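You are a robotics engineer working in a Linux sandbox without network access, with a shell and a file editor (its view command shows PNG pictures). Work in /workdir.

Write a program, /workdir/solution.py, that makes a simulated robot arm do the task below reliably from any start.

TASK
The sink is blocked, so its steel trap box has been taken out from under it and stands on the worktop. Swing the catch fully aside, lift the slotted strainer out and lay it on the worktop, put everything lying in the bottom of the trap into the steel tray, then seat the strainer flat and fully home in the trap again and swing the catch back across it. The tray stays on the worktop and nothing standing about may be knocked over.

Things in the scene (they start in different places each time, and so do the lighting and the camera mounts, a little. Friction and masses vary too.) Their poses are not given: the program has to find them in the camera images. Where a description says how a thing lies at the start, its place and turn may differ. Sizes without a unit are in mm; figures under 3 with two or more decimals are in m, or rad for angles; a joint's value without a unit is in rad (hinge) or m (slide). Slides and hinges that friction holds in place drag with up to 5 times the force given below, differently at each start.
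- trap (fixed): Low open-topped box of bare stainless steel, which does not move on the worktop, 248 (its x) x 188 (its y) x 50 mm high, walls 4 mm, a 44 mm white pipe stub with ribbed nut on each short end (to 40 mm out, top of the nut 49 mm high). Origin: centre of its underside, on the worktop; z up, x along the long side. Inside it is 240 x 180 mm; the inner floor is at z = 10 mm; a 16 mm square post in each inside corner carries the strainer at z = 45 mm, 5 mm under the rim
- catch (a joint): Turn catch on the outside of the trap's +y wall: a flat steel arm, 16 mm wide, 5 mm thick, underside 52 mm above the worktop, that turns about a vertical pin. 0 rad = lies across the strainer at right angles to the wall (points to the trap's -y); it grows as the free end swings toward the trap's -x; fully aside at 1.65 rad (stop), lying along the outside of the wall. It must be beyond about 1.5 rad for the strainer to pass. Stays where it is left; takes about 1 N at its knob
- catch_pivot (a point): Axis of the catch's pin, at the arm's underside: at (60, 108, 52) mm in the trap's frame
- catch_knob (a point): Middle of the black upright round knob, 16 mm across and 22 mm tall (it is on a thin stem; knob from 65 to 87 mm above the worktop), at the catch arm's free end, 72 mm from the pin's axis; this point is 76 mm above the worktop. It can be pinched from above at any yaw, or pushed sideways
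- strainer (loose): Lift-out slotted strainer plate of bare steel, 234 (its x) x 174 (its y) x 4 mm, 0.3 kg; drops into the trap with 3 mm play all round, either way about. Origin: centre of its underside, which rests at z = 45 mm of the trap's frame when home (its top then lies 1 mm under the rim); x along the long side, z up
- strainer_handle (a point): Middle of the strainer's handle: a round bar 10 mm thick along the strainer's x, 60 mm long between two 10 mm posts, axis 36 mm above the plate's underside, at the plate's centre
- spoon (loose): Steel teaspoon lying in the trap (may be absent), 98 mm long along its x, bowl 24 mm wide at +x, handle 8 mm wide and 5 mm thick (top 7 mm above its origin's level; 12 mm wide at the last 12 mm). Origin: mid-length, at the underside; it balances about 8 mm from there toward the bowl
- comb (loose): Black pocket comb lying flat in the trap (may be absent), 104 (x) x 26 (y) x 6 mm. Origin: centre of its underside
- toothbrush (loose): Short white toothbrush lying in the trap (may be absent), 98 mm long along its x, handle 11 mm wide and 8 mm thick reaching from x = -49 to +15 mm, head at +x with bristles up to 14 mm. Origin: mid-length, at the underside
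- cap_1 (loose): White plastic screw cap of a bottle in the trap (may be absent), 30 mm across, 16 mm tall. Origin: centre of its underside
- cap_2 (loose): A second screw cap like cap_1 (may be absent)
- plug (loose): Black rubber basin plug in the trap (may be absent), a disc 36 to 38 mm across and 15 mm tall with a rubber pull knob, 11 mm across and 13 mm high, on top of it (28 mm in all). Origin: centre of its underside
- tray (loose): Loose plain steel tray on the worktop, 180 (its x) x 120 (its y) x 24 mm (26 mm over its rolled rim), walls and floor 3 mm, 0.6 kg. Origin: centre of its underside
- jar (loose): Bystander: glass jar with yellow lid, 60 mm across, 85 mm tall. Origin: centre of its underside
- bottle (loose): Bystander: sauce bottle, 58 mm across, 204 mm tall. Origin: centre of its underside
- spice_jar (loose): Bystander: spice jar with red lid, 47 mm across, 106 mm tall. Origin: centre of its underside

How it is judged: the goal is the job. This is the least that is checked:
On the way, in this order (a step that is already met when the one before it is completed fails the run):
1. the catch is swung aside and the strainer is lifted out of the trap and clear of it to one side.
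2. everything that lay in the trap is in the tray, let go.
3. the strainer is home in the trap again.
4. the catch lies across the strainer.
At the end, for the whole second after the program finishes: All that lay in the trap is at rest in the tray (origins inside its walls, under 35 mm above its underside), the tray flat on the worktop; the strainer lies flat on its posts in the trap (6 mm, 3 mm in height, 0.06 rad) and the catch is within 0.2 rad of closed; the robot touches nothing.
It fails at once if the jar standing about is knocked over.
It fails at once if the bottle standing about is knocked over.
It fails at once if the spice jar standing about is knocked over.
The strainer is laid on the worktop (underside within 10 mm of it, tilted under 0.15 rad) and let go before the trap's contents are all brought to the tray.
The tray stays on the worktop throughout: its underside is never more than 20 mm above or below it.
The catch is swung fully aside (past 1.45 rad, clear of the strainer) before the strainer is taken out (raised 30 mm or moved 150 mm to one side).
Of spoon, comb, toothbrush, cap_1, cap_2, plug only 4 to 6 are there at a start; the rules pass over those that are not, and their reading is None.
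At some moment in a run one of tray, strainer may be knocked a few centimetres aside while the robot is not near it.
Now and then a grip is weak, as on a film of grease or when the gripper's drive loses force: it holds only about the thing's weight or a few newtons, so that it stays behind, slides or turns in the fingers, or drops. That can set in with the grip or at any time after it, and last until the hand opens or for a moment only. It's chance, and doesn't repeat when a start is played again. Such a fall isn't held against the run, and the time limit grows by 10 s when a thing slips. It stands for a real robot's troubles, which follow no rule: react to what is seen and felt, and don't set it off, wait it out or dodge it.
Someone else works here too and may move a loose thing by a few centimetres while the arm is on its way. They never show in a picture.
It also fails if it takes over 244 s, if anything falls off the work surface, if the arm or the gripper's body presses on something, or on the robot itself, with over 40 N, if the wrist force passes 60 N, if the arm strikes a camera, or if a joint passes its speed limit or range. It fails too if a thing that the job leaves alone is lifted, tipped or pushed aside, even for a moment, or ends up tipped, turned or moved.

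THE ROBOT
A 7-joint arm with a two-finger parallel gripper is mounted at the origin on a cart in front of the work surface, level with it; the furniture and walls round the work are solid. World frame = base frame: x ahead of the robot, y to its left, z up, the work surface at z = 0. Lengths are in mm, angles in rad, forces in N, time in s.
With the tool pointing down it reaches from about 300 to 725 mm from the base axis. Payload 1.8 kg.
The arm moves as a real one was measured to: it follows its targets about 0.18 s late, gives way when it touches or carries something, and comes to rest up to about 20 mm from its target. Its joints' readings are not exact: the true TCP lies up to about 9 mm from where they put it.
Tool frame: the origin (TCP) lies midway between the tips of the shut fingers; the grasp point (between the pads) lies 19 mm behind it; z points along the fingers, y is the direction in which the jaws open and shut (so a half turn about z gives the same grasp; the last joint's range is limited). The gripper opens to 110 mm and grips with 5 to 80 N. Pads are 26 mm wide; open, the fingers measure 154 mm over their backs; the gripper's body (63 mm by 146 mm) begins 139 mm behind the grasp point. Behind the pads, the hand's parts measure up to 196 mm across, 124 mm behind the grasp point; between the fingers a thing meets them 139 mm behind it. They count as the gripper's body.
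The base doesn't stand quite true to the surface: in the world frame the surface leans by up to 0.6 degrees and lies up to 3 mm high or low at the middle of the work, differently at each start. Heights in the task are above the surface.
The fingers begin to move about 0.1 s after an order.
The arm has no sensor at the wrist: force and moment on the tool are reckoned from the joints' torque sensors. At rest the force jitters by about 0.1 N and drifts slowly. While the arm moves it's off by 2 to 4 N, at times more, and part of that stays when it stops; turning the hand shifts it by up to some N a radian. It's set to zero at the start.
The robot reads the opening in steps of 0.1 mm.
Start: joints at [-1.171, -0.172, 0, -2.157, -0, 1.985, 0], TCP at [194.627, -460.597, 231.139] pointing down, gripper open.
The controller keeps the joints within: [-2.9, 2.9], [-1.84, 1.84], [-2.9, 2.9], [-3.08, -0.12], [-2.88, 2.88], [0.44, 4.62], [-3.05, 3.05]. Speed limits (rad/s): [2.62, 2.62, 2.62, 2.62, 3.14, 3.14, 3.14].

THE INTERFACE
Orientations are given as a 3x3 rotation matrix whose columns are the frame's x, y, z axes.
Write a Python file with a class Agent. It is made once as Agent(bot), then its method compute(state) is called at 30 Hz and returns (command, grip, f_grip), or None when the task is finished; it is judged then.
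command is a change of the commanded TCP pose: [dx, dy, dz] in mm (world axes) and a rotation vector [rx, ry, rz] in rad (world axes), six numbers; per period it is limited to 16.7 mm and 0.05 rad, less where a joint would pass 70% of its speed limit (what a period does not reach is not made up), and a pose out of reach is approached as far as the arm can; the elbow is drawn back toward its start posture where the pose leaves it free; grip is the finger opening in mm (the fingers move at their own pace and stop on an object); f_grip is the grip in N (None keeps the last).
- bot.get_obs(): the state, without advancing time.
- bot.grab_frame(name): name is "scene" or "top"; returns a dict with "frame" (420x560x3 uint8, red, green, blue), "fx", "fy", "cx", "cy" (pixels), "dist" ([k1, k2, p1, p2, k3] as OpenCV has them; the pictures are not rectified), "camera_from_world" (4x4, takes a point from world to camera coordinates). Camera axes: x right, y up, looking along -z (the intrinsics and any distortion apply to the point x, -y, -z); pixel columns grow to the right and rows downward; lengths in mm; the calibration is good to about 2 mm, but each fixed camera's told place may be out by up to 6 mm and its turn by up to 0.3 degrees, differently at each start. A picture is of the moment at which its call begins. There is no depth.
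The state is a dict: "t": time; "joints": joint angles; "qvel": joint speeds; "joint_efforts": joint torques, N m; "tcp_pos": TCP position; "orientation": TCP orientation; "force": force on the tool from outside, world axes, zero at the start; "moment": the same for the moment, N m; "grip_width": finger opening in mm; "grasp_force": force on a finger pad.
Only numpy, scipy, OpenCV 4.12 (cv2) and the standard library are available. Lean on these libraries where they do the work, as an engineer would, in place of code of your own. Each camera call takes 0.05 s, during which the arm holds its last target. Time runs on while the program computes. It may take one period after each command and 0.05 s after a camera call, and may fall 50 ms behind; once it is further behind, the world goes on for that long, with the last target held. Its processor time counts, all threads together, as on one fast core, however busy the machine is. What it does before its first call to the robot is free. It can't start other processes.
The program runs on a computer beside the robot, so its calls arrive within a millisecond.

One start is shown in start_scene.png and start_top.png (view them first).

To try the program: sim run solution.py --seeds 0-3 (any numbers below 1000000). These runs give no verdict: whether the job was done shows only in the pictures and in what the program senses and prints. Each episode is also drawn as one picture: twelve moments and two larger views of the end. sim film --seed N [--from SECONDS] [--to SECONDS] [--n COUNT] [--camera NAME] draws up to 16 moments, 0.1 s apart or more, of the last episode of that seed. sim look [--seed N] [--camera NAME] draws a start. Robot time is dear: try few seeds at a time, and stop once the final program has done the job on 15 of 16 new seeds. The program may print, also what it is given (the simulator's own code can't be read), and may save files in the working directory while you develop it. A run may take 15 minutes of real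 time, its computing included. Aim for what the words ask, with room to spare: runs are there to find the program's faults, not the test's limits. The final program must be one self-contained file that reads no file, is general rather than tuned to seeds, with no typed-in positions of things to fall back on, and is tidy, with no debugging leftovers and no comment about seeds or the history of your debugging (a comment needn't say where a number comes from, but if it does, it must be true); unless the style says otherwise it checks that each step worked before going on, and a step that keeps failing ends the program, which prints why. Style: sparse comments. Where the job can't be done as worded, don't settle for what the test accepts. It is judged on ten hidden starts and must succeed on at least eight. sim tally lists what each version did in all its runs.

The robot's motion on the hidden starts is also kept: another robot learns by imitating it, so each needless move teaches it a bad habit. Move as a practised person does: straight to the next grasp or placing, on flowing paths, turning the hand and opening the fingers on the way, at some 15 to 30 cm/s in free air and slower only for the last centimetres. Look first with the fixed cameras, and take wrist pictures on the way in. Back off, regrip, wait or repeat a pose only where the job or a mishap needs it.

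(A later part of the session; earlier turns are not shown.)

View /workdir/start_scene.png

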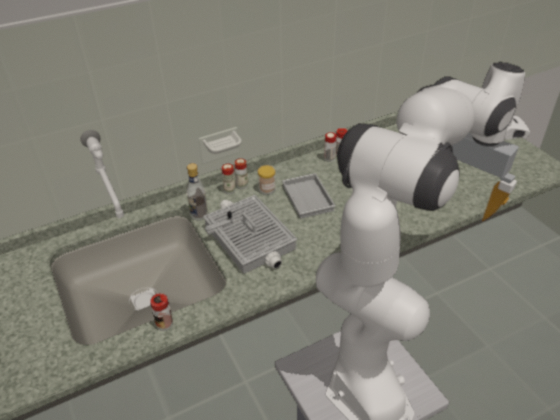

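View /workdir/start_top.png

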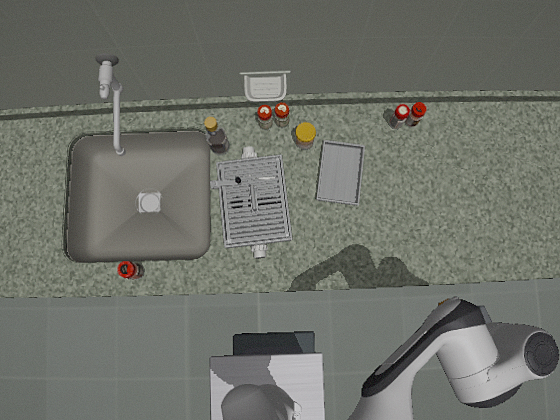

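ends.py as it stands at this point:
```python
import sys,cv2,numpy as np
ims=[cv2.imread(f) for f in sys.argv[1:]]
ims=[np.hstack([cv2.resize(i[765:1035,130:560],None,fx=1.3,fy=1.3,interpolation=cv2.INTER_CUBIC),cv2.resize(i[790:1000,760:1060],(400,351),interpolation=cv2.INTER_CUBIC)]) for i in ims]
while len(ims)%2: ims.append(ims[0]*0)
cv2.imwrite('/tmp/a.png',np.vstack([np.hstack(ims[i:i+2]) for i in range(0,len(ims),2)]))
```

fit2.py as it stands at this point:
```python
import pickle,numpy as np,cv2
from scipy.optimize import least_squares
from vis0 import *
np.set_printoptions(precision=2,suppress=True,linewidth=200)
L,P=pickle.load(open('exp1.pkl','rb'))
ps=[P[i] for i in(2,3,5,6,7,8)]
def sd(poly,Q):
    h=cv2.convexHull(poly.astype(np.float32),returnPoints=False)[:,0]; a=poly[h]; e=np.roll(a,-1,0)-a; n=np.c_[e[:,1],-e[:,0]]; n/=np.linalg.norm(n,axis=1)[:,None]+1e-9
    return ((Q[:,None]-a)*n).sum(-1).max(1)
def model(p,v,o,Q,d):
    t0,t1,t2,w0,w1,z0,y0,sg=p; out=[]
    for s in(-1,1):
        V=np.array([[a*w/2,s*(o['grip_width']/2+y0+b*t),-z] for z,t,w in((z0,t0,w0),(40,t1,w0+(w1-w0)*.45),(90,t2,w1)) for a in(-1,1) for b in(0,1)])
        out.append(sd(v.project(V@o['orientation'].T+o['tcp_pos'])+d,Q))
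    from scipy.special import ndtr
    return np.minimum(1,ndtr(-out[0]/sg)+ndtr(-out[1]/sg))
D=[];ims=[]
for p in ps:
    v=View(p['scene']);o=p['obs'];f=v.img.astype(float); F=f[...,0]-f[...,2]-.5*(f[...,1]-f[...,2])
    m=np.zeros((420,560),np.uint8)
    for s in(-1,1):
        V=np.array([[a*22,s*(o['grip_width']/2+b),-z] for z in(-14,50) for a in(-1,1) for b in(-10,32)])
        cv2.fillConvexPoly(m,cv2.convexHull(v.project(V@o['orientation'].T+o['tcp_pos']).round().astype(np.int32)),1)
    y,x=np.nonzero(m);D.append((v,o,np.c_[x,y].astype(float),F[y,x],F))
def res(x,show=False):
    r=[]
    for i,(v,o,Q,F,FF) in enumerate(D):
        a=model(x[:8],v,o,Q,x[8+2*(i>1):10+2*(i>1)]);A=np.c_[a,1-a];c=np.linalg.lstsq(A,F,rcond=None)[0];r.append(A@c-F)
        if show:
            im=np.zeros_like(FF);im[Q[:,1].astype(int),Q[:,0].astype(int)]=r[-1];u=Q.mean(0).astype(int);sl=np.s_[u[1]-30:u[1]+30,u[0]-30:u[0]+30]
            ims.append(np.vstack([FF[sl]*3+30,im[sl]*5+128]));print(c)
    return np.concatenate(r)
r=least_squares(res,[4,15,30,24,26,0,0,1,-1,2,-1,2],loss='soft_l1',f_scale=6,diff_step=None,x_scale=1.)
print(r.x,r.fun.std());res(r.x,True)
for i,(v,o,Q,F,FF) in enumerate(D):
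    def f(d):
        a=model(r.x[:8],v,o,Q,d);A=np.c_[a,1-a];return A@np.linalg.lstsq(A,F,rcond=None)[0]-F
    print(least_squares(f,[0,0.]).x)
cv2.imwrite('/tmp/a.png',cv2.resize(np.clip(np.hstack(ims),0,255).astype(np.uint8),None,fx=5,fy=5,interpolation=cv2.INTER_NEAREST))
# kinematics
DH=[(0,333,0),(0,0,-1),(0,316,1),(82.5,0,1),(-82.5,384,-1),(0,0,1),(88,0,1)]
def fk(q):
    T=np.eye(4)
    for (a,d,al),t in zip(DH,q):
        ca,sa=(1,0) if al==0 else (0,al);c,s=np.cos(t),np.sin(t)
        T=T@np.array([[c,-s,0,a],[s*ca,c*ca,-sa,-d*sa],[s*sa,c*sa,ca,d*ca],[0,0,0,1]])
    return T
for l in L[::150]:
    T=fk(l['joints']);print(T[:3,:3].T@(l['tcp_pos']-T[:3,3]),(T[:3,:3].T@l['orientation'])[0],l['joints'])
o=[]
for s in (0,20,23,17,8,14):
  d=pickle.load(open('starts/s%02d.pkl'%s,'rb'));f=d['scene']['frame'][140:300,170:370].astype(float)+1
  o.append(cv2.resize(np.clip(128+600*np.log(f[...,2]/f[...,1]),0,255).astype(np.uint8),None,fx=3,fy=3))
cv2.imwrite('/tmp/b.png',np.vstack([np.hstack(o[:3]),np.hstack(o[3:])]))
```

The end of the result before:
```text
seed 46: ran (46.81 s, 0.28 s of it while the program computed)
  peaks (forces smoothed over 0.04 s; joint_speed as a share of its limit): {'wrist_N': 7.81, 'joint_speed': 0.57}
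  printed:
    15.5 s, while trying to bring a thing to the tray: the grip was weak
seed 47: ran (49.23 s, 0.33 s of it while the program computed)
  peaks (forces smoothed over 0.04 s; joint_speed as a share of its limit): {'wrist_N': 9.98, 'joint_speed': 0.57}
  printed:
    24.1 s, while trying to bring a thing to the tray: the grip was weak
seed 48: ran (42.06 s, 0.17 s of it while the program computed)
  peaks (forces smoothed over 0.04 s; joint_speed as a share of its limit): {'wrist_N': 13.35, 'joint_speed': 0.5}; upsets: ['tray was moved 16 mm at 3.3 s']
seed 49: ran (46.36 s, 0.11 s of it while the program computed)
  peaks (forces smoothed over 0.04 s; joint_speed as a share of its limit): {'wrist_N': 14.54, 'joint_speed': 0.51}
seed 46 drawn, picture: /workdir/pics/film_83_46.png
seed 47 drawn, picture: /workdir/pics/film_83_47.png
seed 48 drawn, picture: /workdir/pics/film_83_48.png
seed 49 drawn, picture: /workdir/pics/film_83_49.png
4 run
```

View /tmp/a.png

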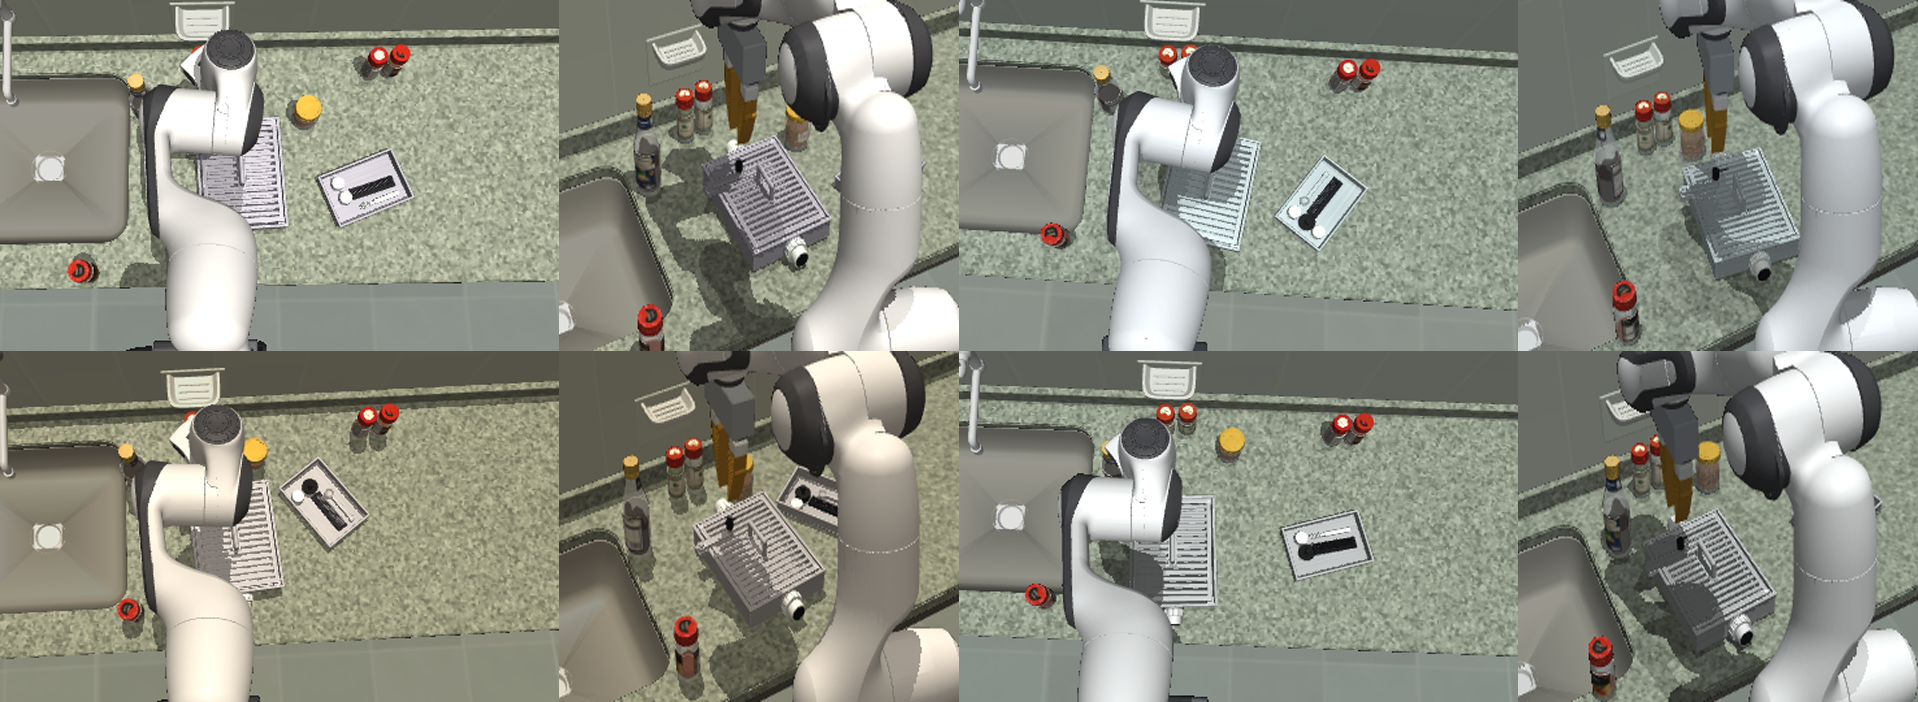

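```bash
cd /workdir && cat > empt.py <<'E'
import re,subprocess,cv2,numpy as np,sys
txt=open('/tmp/r.txt').read(); ims=[]
for s,T in re.findall(r'seed (\d+): ran \(([\d.]+) s',txt):
    T=float(T)-float(dict(a.split(':') for a in sys.argv[1:]).get(s,10.2))
    o=subprocess.run(f'sim film --seed {s} --from {T:.1f} --to {T+0.1:.1f} --n 1 --camera top',shell=True,capture_output=True,text=True).stdout
    i=cv2.imread(re.search(r'/workdir\S+png',o).group()); h,w=i.shape[:2]
    if w/h>1.5: i=i[:,:h*4//3]
    i=cv2.resize(i,(560,420),interpolation=cv2.INTER_CUBIC)
    ims.append(cv2.resize(i[130:320,210:500],None,fx=3,fy=3,interpolation=cv2.INTER_CUBIC)); print(s,h,w)
while len(ims)%2: ims.append(ims[0]*0)
cv2.imwrite('/tmp/b.png',np.vstack([np.hstack(ims[i:i+2]) for i in range(0,len(ims),2)]))
E
python3 empt.py
```

View /tmp/b.png

```text
46 450 1200
47 450 1200
48 450 1200
49 450 1200
```

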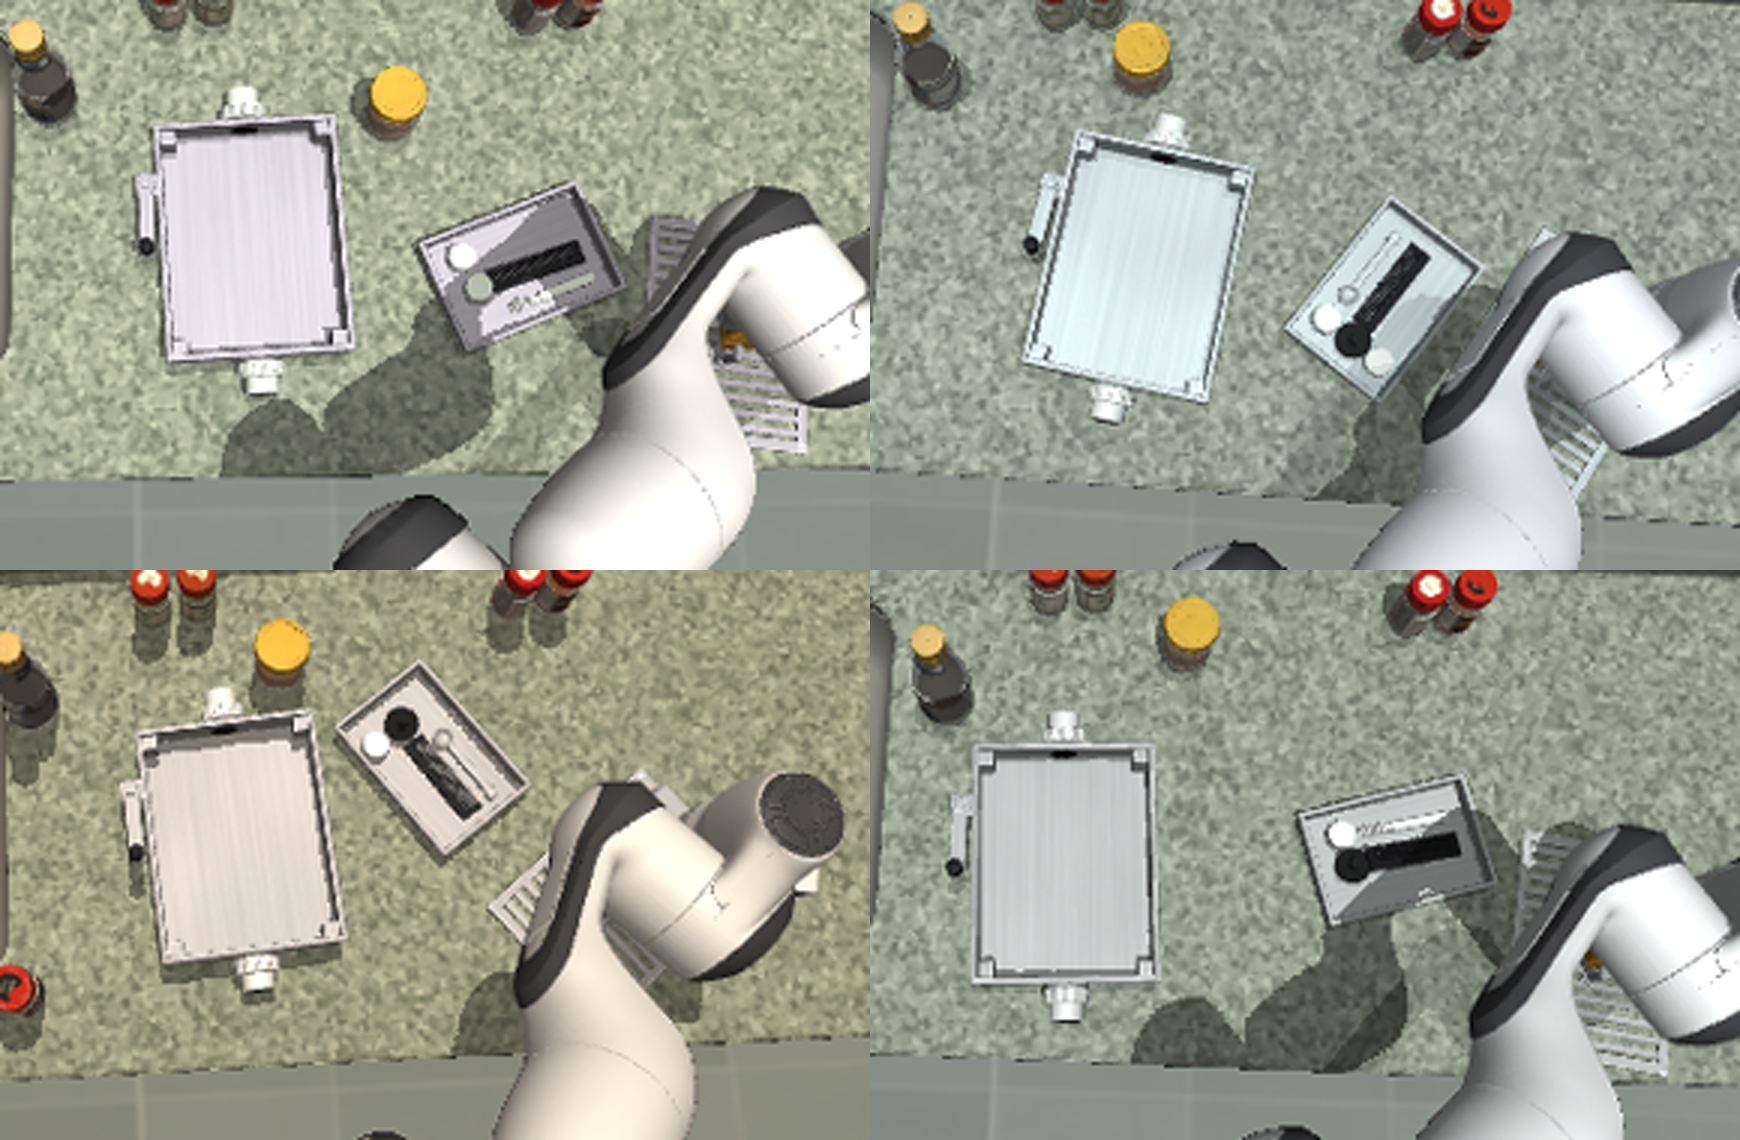

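```bash
cd /workdir && sim run solution.py --seeds 50-53 | tee /tmp/r.txt; python3 ends.py $(grep -o '/workdir/pics/film[^ ]*png' /tmp/r.txt); python3 empt.py >/dev/null
```

View /tmp/a.png

View /tmp/b.png

```text
seed 50: ran (54.79 s, 0.14 s of it while the program computed)
  peaks (forces smoothed over 0.04 s; joint_speed as a share of its limit): {'wrist_N': 14.33, 'joint_speed': 0.6}
seed 51: ran (45.58 s, 0.1 s of it while the program computed)
  peaks (forces smoothed over 0.04 s; joint_speed as a share of its limit): {'wrist_N': 12.34, 'joint_speed': 0.44}
seed 52: ran (50.07 s, 0.25 s of it while the program computed)
  peaks (forces smoothed over 0.04 s; joint_speed as a share of its limit): {'wrist_N': 10.98, 'joint_speed': 0.6}; upsets: ['tray knocked at 19.5 s']
  printed:
    38.1 s, while trying to seat the strainer: the grip was weak
seed 53: ran (44.45 s, 0.13 s of it while the program computed)
  peaks (forces smoothed over 0.04 s; joint_speed as a share of its limit): {'wrist_N': 8.99, 'joint_speed': 0.51}
seed 50 drawn, picture: /workdir/pics/film_87_50.png
seed 51 drawn, picture: /workdir/pics/film_87_51.png
seed 52 drawn, picture: /workdir/pics/film_87_52.png
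seed 53 drawn, picture: /workdir/pics/film_87_53.png
4 run
```

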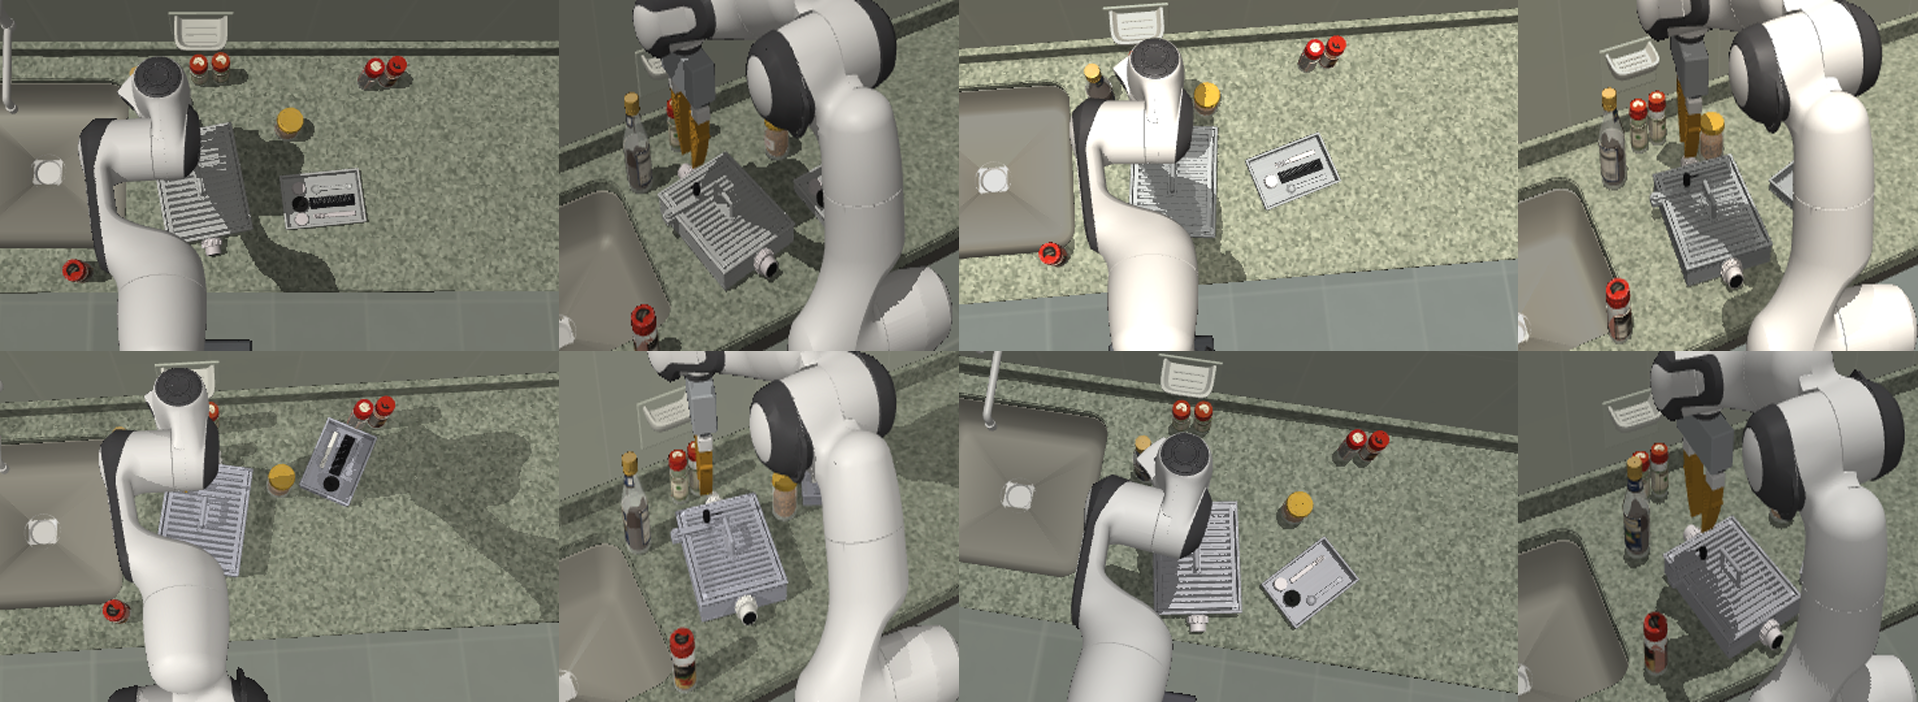

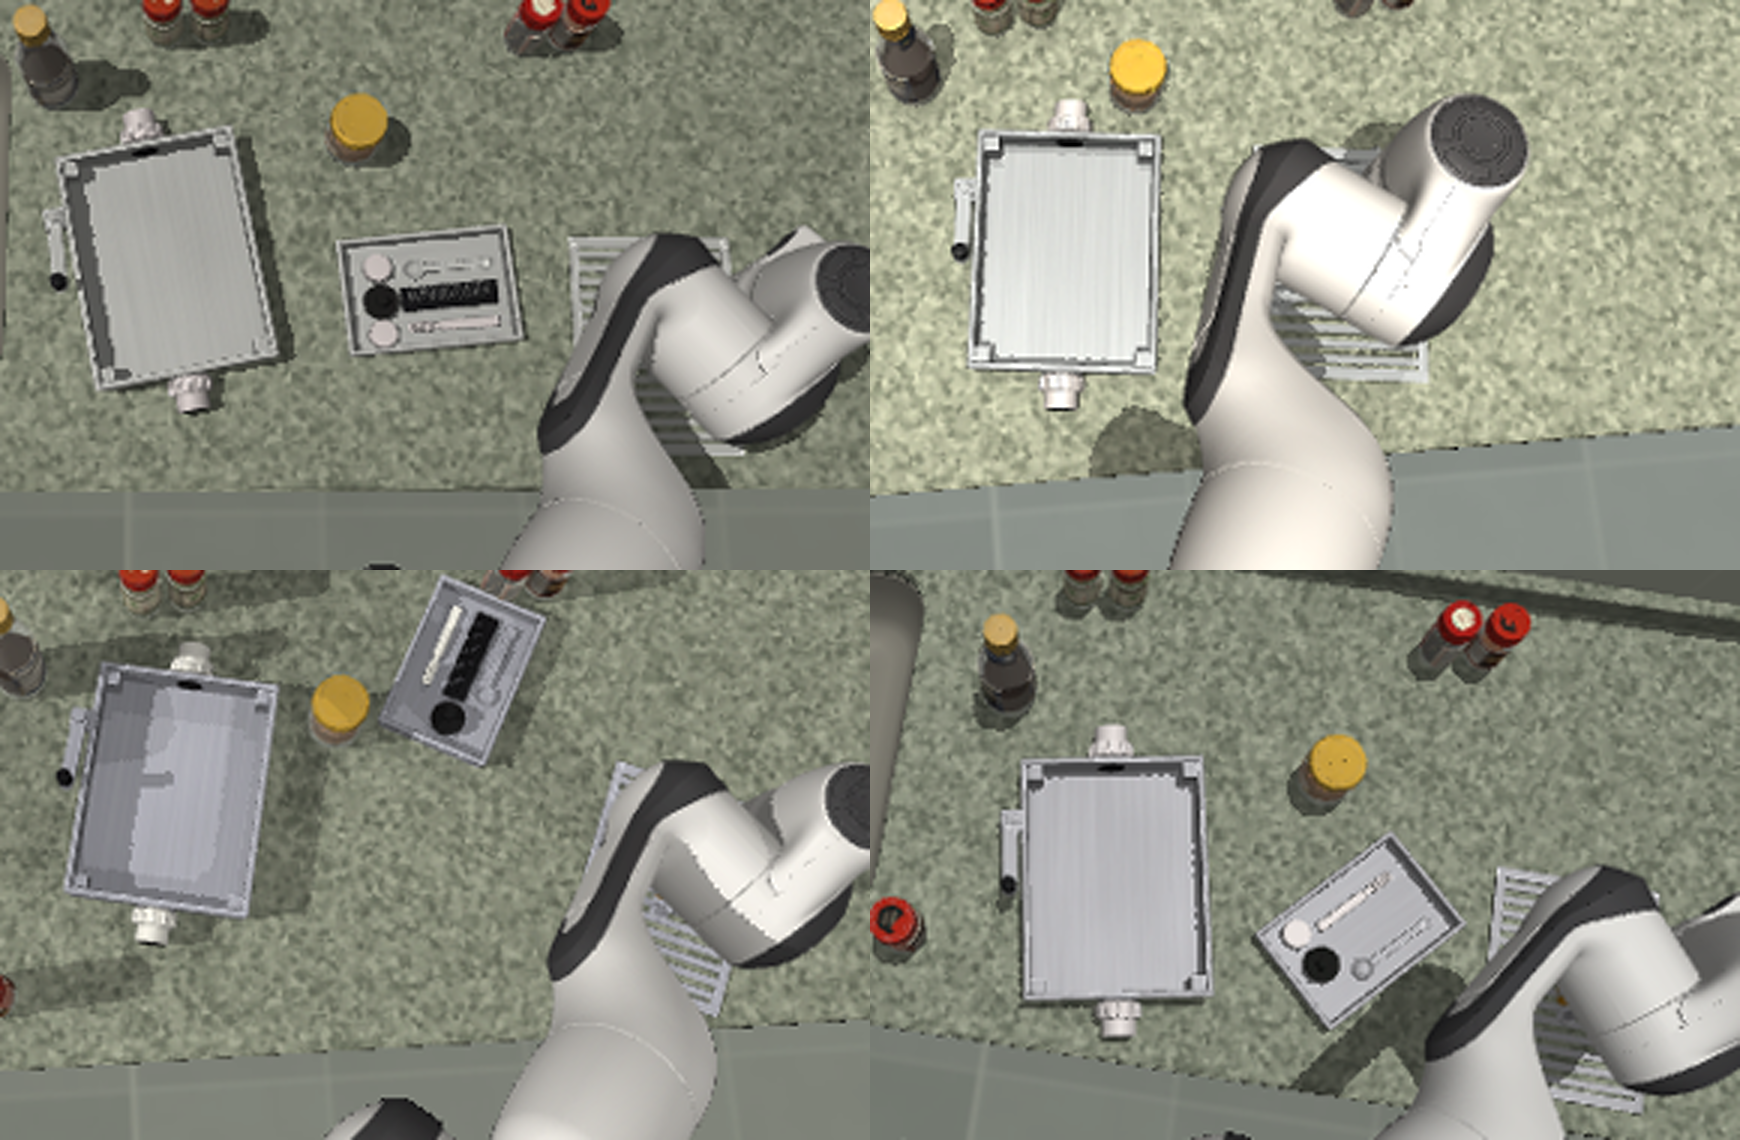

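```bash
cd /workdir && cat > lids.py <<'E'
import re,subprocess,cv2,numpy as np,sys
def lids(s,t,cam):
    o=subprocess.run(f'sim film --seed {s} --from {t:.1f} --to {t+0.1:.1f} --n 1 --camera {cam}',shell=True,capture_output=True,text=True).stdout
    i=cv2.imread(re.search(r'/workdir\S+png',o).group())[20:,:600]
    h,sa,v=cv2.split(cv2.cvtColor(i,cv2.COLOR_BGR2HSV))
    m=((v>60)&(((sa>120)&(h>14)&(h<36))|((sa>150)&((h<10)|(h>170))))).astype(np.uint8)
    n,l,st,c=cv2.connectedComponentsWithStats(m); return [(c[k],st[k,4]) for k in range(1,n) if st[k,4]>50]
for a in sys.argv[1:]:
    s,T=a.split(':'); T=float(T)
    A=lids(s,0.1,'top'); B=lids(s,T-10.2,'top')+lids(s,T-0.2,'top')
    print(s,[round(float(min(np.linalg.norm(c-d) for d,_ in B)),1) for c,_ in A if c[0]<450])
E
python3 lids.py 46:46.8 47:49.2 48:42 49:46.3 50:54.7 51:45.5 52:50 53:44.4; sim run solution.py --seeds 54-57 | tee /tmp/r.txt; python3 ends.py $(grep -o '/workdir/pics/film[^ ]*png' /tmp/r.txt); python3 empt.py >/dev/null
```

View /tmp/a.png

View /tmp/b.png

```text
46 [0.0, 0.0, 0.0, 0.0, 0.0, 0.0, 0.0]
47 [0.0, 0.0, 0.0, 0.0, 0.0, 0.0, 0.0]
48 [0.0, 0.0, 0.0, 0.0, 0.0, 0.0, 0.0]
49 [0.0, 0.0, 0.0, 0.0, 0.0, 0.0, 0.0]
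50 [0.0, 0.0, 0.0, 0.0, 0.0, 0.0, 0.0]
51 [0.0, 0.0, 0.0, 0.0, 0.0, 0.0, 0.0]
52 [0.0, 0.0, 0.0, 0.0, 0.0, 0.0, 0.0]
53 [0.0, 0.0, 0.0, 0.0, 0.0, 0.0]
seed 54: ran (61.78 s, 0.38 s of it while the program computed)
  peaks (forces smoothed over 0.04 s; joint_speed as a share of its limit): {'wrist_N': 7.96, 'joint_speed': 0.52}; upsets: ['tray was moved 30 mm at 12.0 s', 'tray knocked at 23.5 s']
  printed:
    9.5 s, while trying to lay the strainer on the worktop: the grip was weak
seed 55: ran (46.73 s, 0.22 s of it while the program computed)
  peaks (forces smoothed over 0.04 s; joint_speed as a share of its limit): {'wrist_N': 13.61, 'joint_speed': 0.55}; upsets: ['tray was moved 21 mm at 9.1 s']
seed 56: ran (51.01 s, 0.16 s of it while the program computed)
  peaks (forces smoothed over 0.04 s; joint_speed as a share of its limit): {'wrist_N': 11.58, 'joint_speed': 0.56}
seed 57: ran (55.53 s, 0.23 s of it while the program computed)
  peaks (forces smoothed over 0.04 s; joint_speed as a share of its limit): {'wrist_N': 10.78, 'joint_speed': 0.45}; upsets: ['tray knocked at 47.1 s']
  printed:
    21.7 s, while trying to bring a thing to the tray: the grip was weak
seed 54 drawn, picture: /workdir/pics/film_91_54.png
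seed 55 drawn, picture: /workdir/pics/film_91_55.png
seed 56 drawn, picture: /workdir/pics/film_91_56.png
seed 57 drawn, picture: /workdir/pics/film_91_57.png
4 run
```

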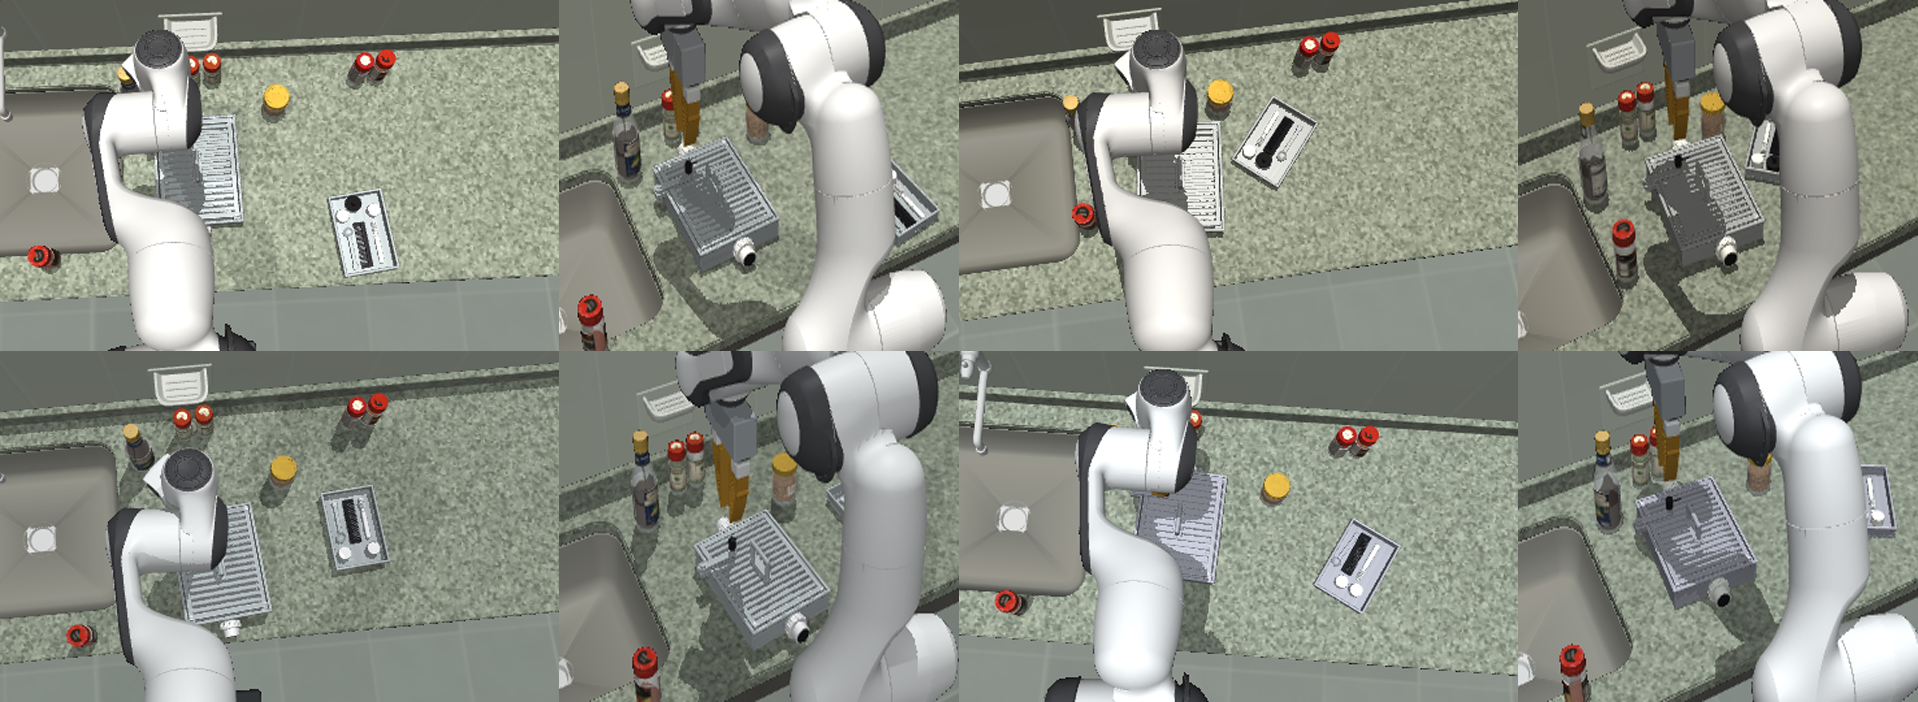

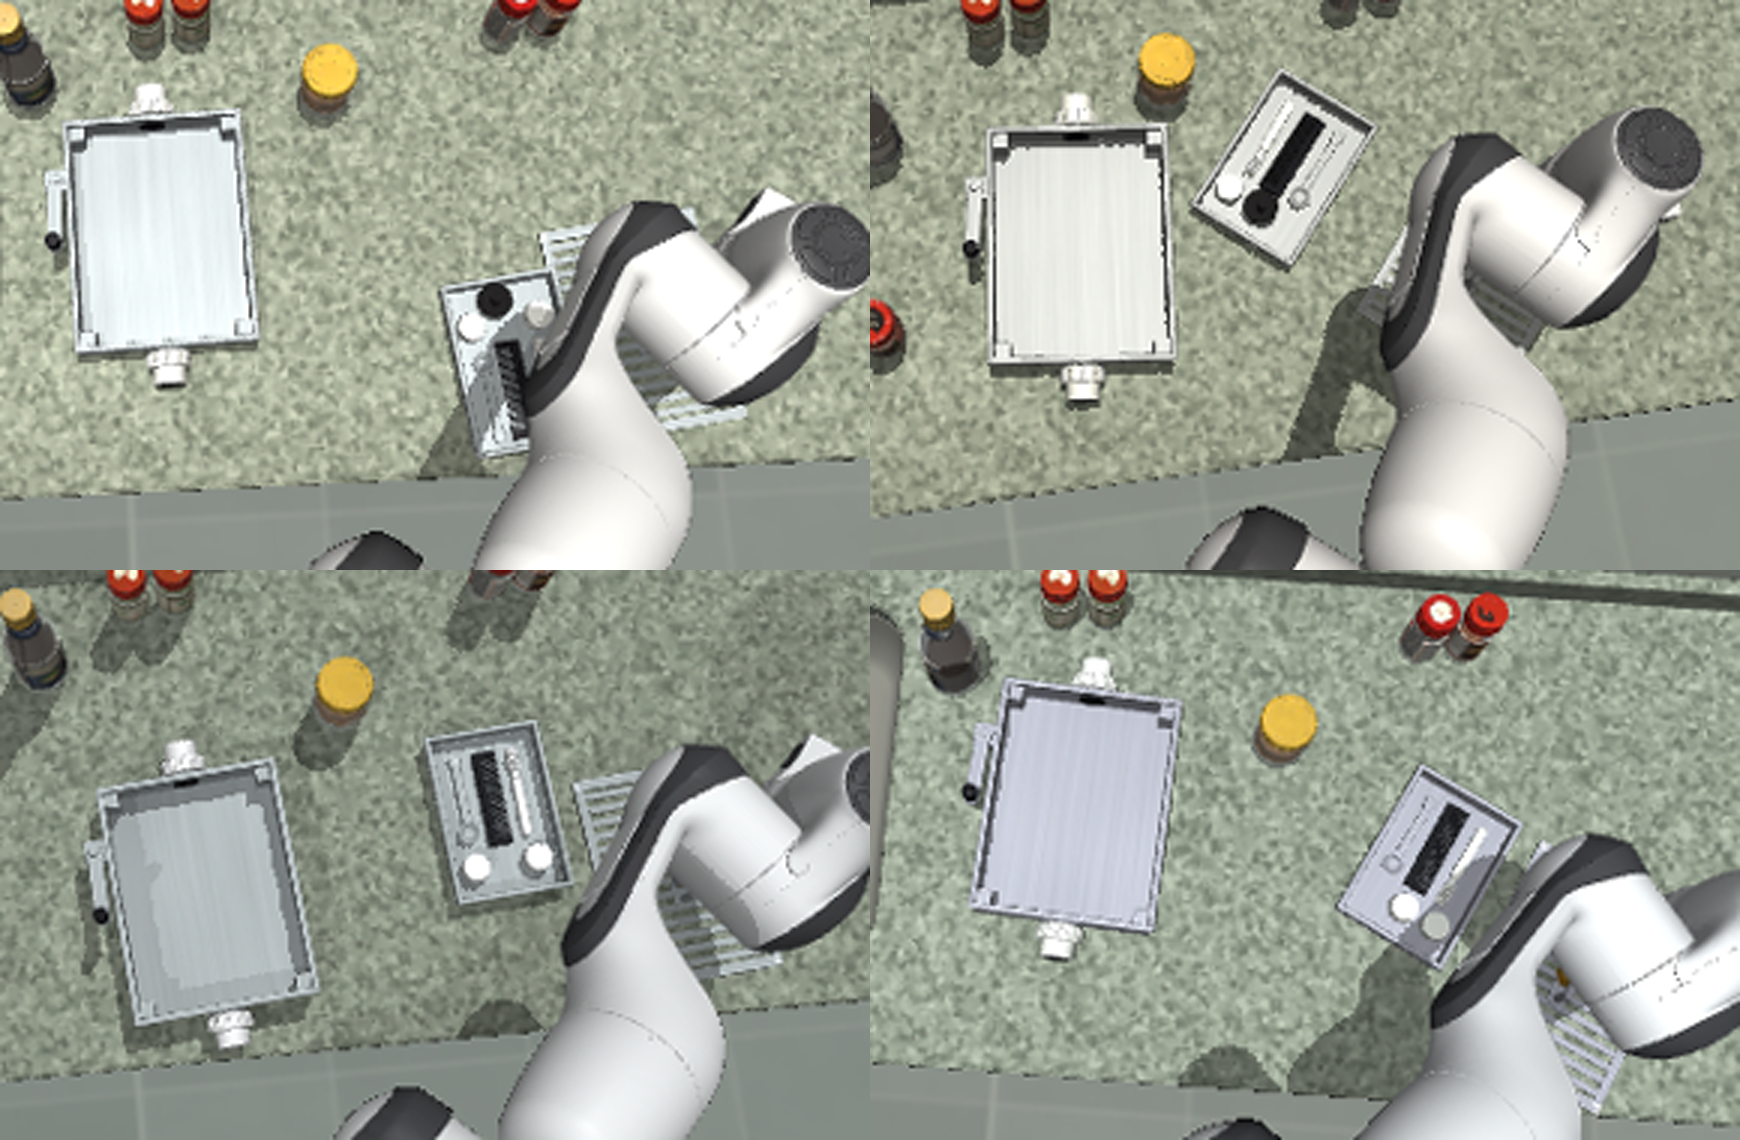

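```bash
cd /workdir && python3 lids.py 54:61.7 55:46.7 56:51 57:55.5; sim run solution.py --seeds 58-61 | tee /tmp/r.txt; python3 ends.py $(grep -o '/workdir/pics/film[^ ]*png' /tmp/r.txt); python3 empt.py >/dev/null; python3 lids.py $(sed -n 's/seed \([0-9]*\): ran (\([0-9.]*\) s.*/\1:\2/p' /tmp/r.txt)
```

View /tmp/a.png

View /tmp/b.png

```text
54 [0.0, 0.0, 0.0, 0.0, 0.0, 0.0, 0.0]
55 [0.0, 0.0, 0.0, 0.0, 0.0, 0.0, 0.0]
56 [0.0, 0.0, 0.0, 0.0, 0.0, 0.0, 0.0]
57 [0.0, 0.0, 0.0, 0.0, 0.0, 0.0, 0.0]
seed 58: ran (59.32 s, 0.17 s of it while the program computed)
  peaks (forces smoothed over 0.04 s; joint_speed as a share of its limit): {'wrist_N': 11.66, 'joint_speed': 0.57}; upsets: ['tray was moved 17 mm at 9.2 s']
  printed:
    25.8 s, while trying to bring a thing to the tray: the grip was weak
    27.5 s, while trying to bring a thing to the tray: the grip was weak
seed 59: ran (78.39 s, 0.47 s of it while the program computed)
  peaks (forces smoothed over 0.04 s; joint_speed as a share of its limit): {'wrist_N': 10.67, 'joint_speed': 0.44}; upsets: ['tray was moved 15 mm at 15.5 s', 'strainer knocked at 29.8 s']
  printed:
    46.4 s, while trying to bring a thing to the tray: the fingers found no cap
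    52.1 s, while trying to bring a thing to the tray: the fingers found no cap
    60.4 s, while trying to bring a thing to the tray: the cap had to be drawn clear first
    66.0 s, while trying to bring a thing to the tray: the fingers found no cap
seed 60: ran (59.68 s, 0.12 s of it while the program computed)
  peaks (forces smoothed over 0.04 s; joint_speed as a share of its limit): {'wrist_N': 13.73, 'joint_speed': 0.47}
seed 61: ran (61.18 s, 0.17 s of it while the program computed)
  peaks (forces smoothed over 0.04 s; joint_speed as a share of its limit): {'wrist_N': 16.42, 'joint_speed': 0.49}; upsets: ['tray was moved 24 mm at 9.6 s', 'strainer knocked at 39.3 s']
  printed:
    44.9 s, while trying to seat the strainer: the strainer's handle was missed
seed 58 drawn, picture: /workdir/pics/film_95_58.png
seed 59 drawn, picture: /workdir/pics/film_95_59.png
seed 60 drawn, picture: /workdir/pics/film_95_60.png
seed 61 drawn, picture: /workdir/pics/film_95_61.png
4 run
58 [0.0, 0.0, 0.0, 0.0, 0.0, 0.0, 0.0]
59 [0.0, 0.0, 0.0, 0.0, 0.0, 3.5, 0.0]
60 [0.0, 0.0, 0.0, 0.0, 0.0, 0.0, 0.0]
61 [0.0, 0.0, 0.0, 0.0, 0.0, 0.0, 0.0]
```

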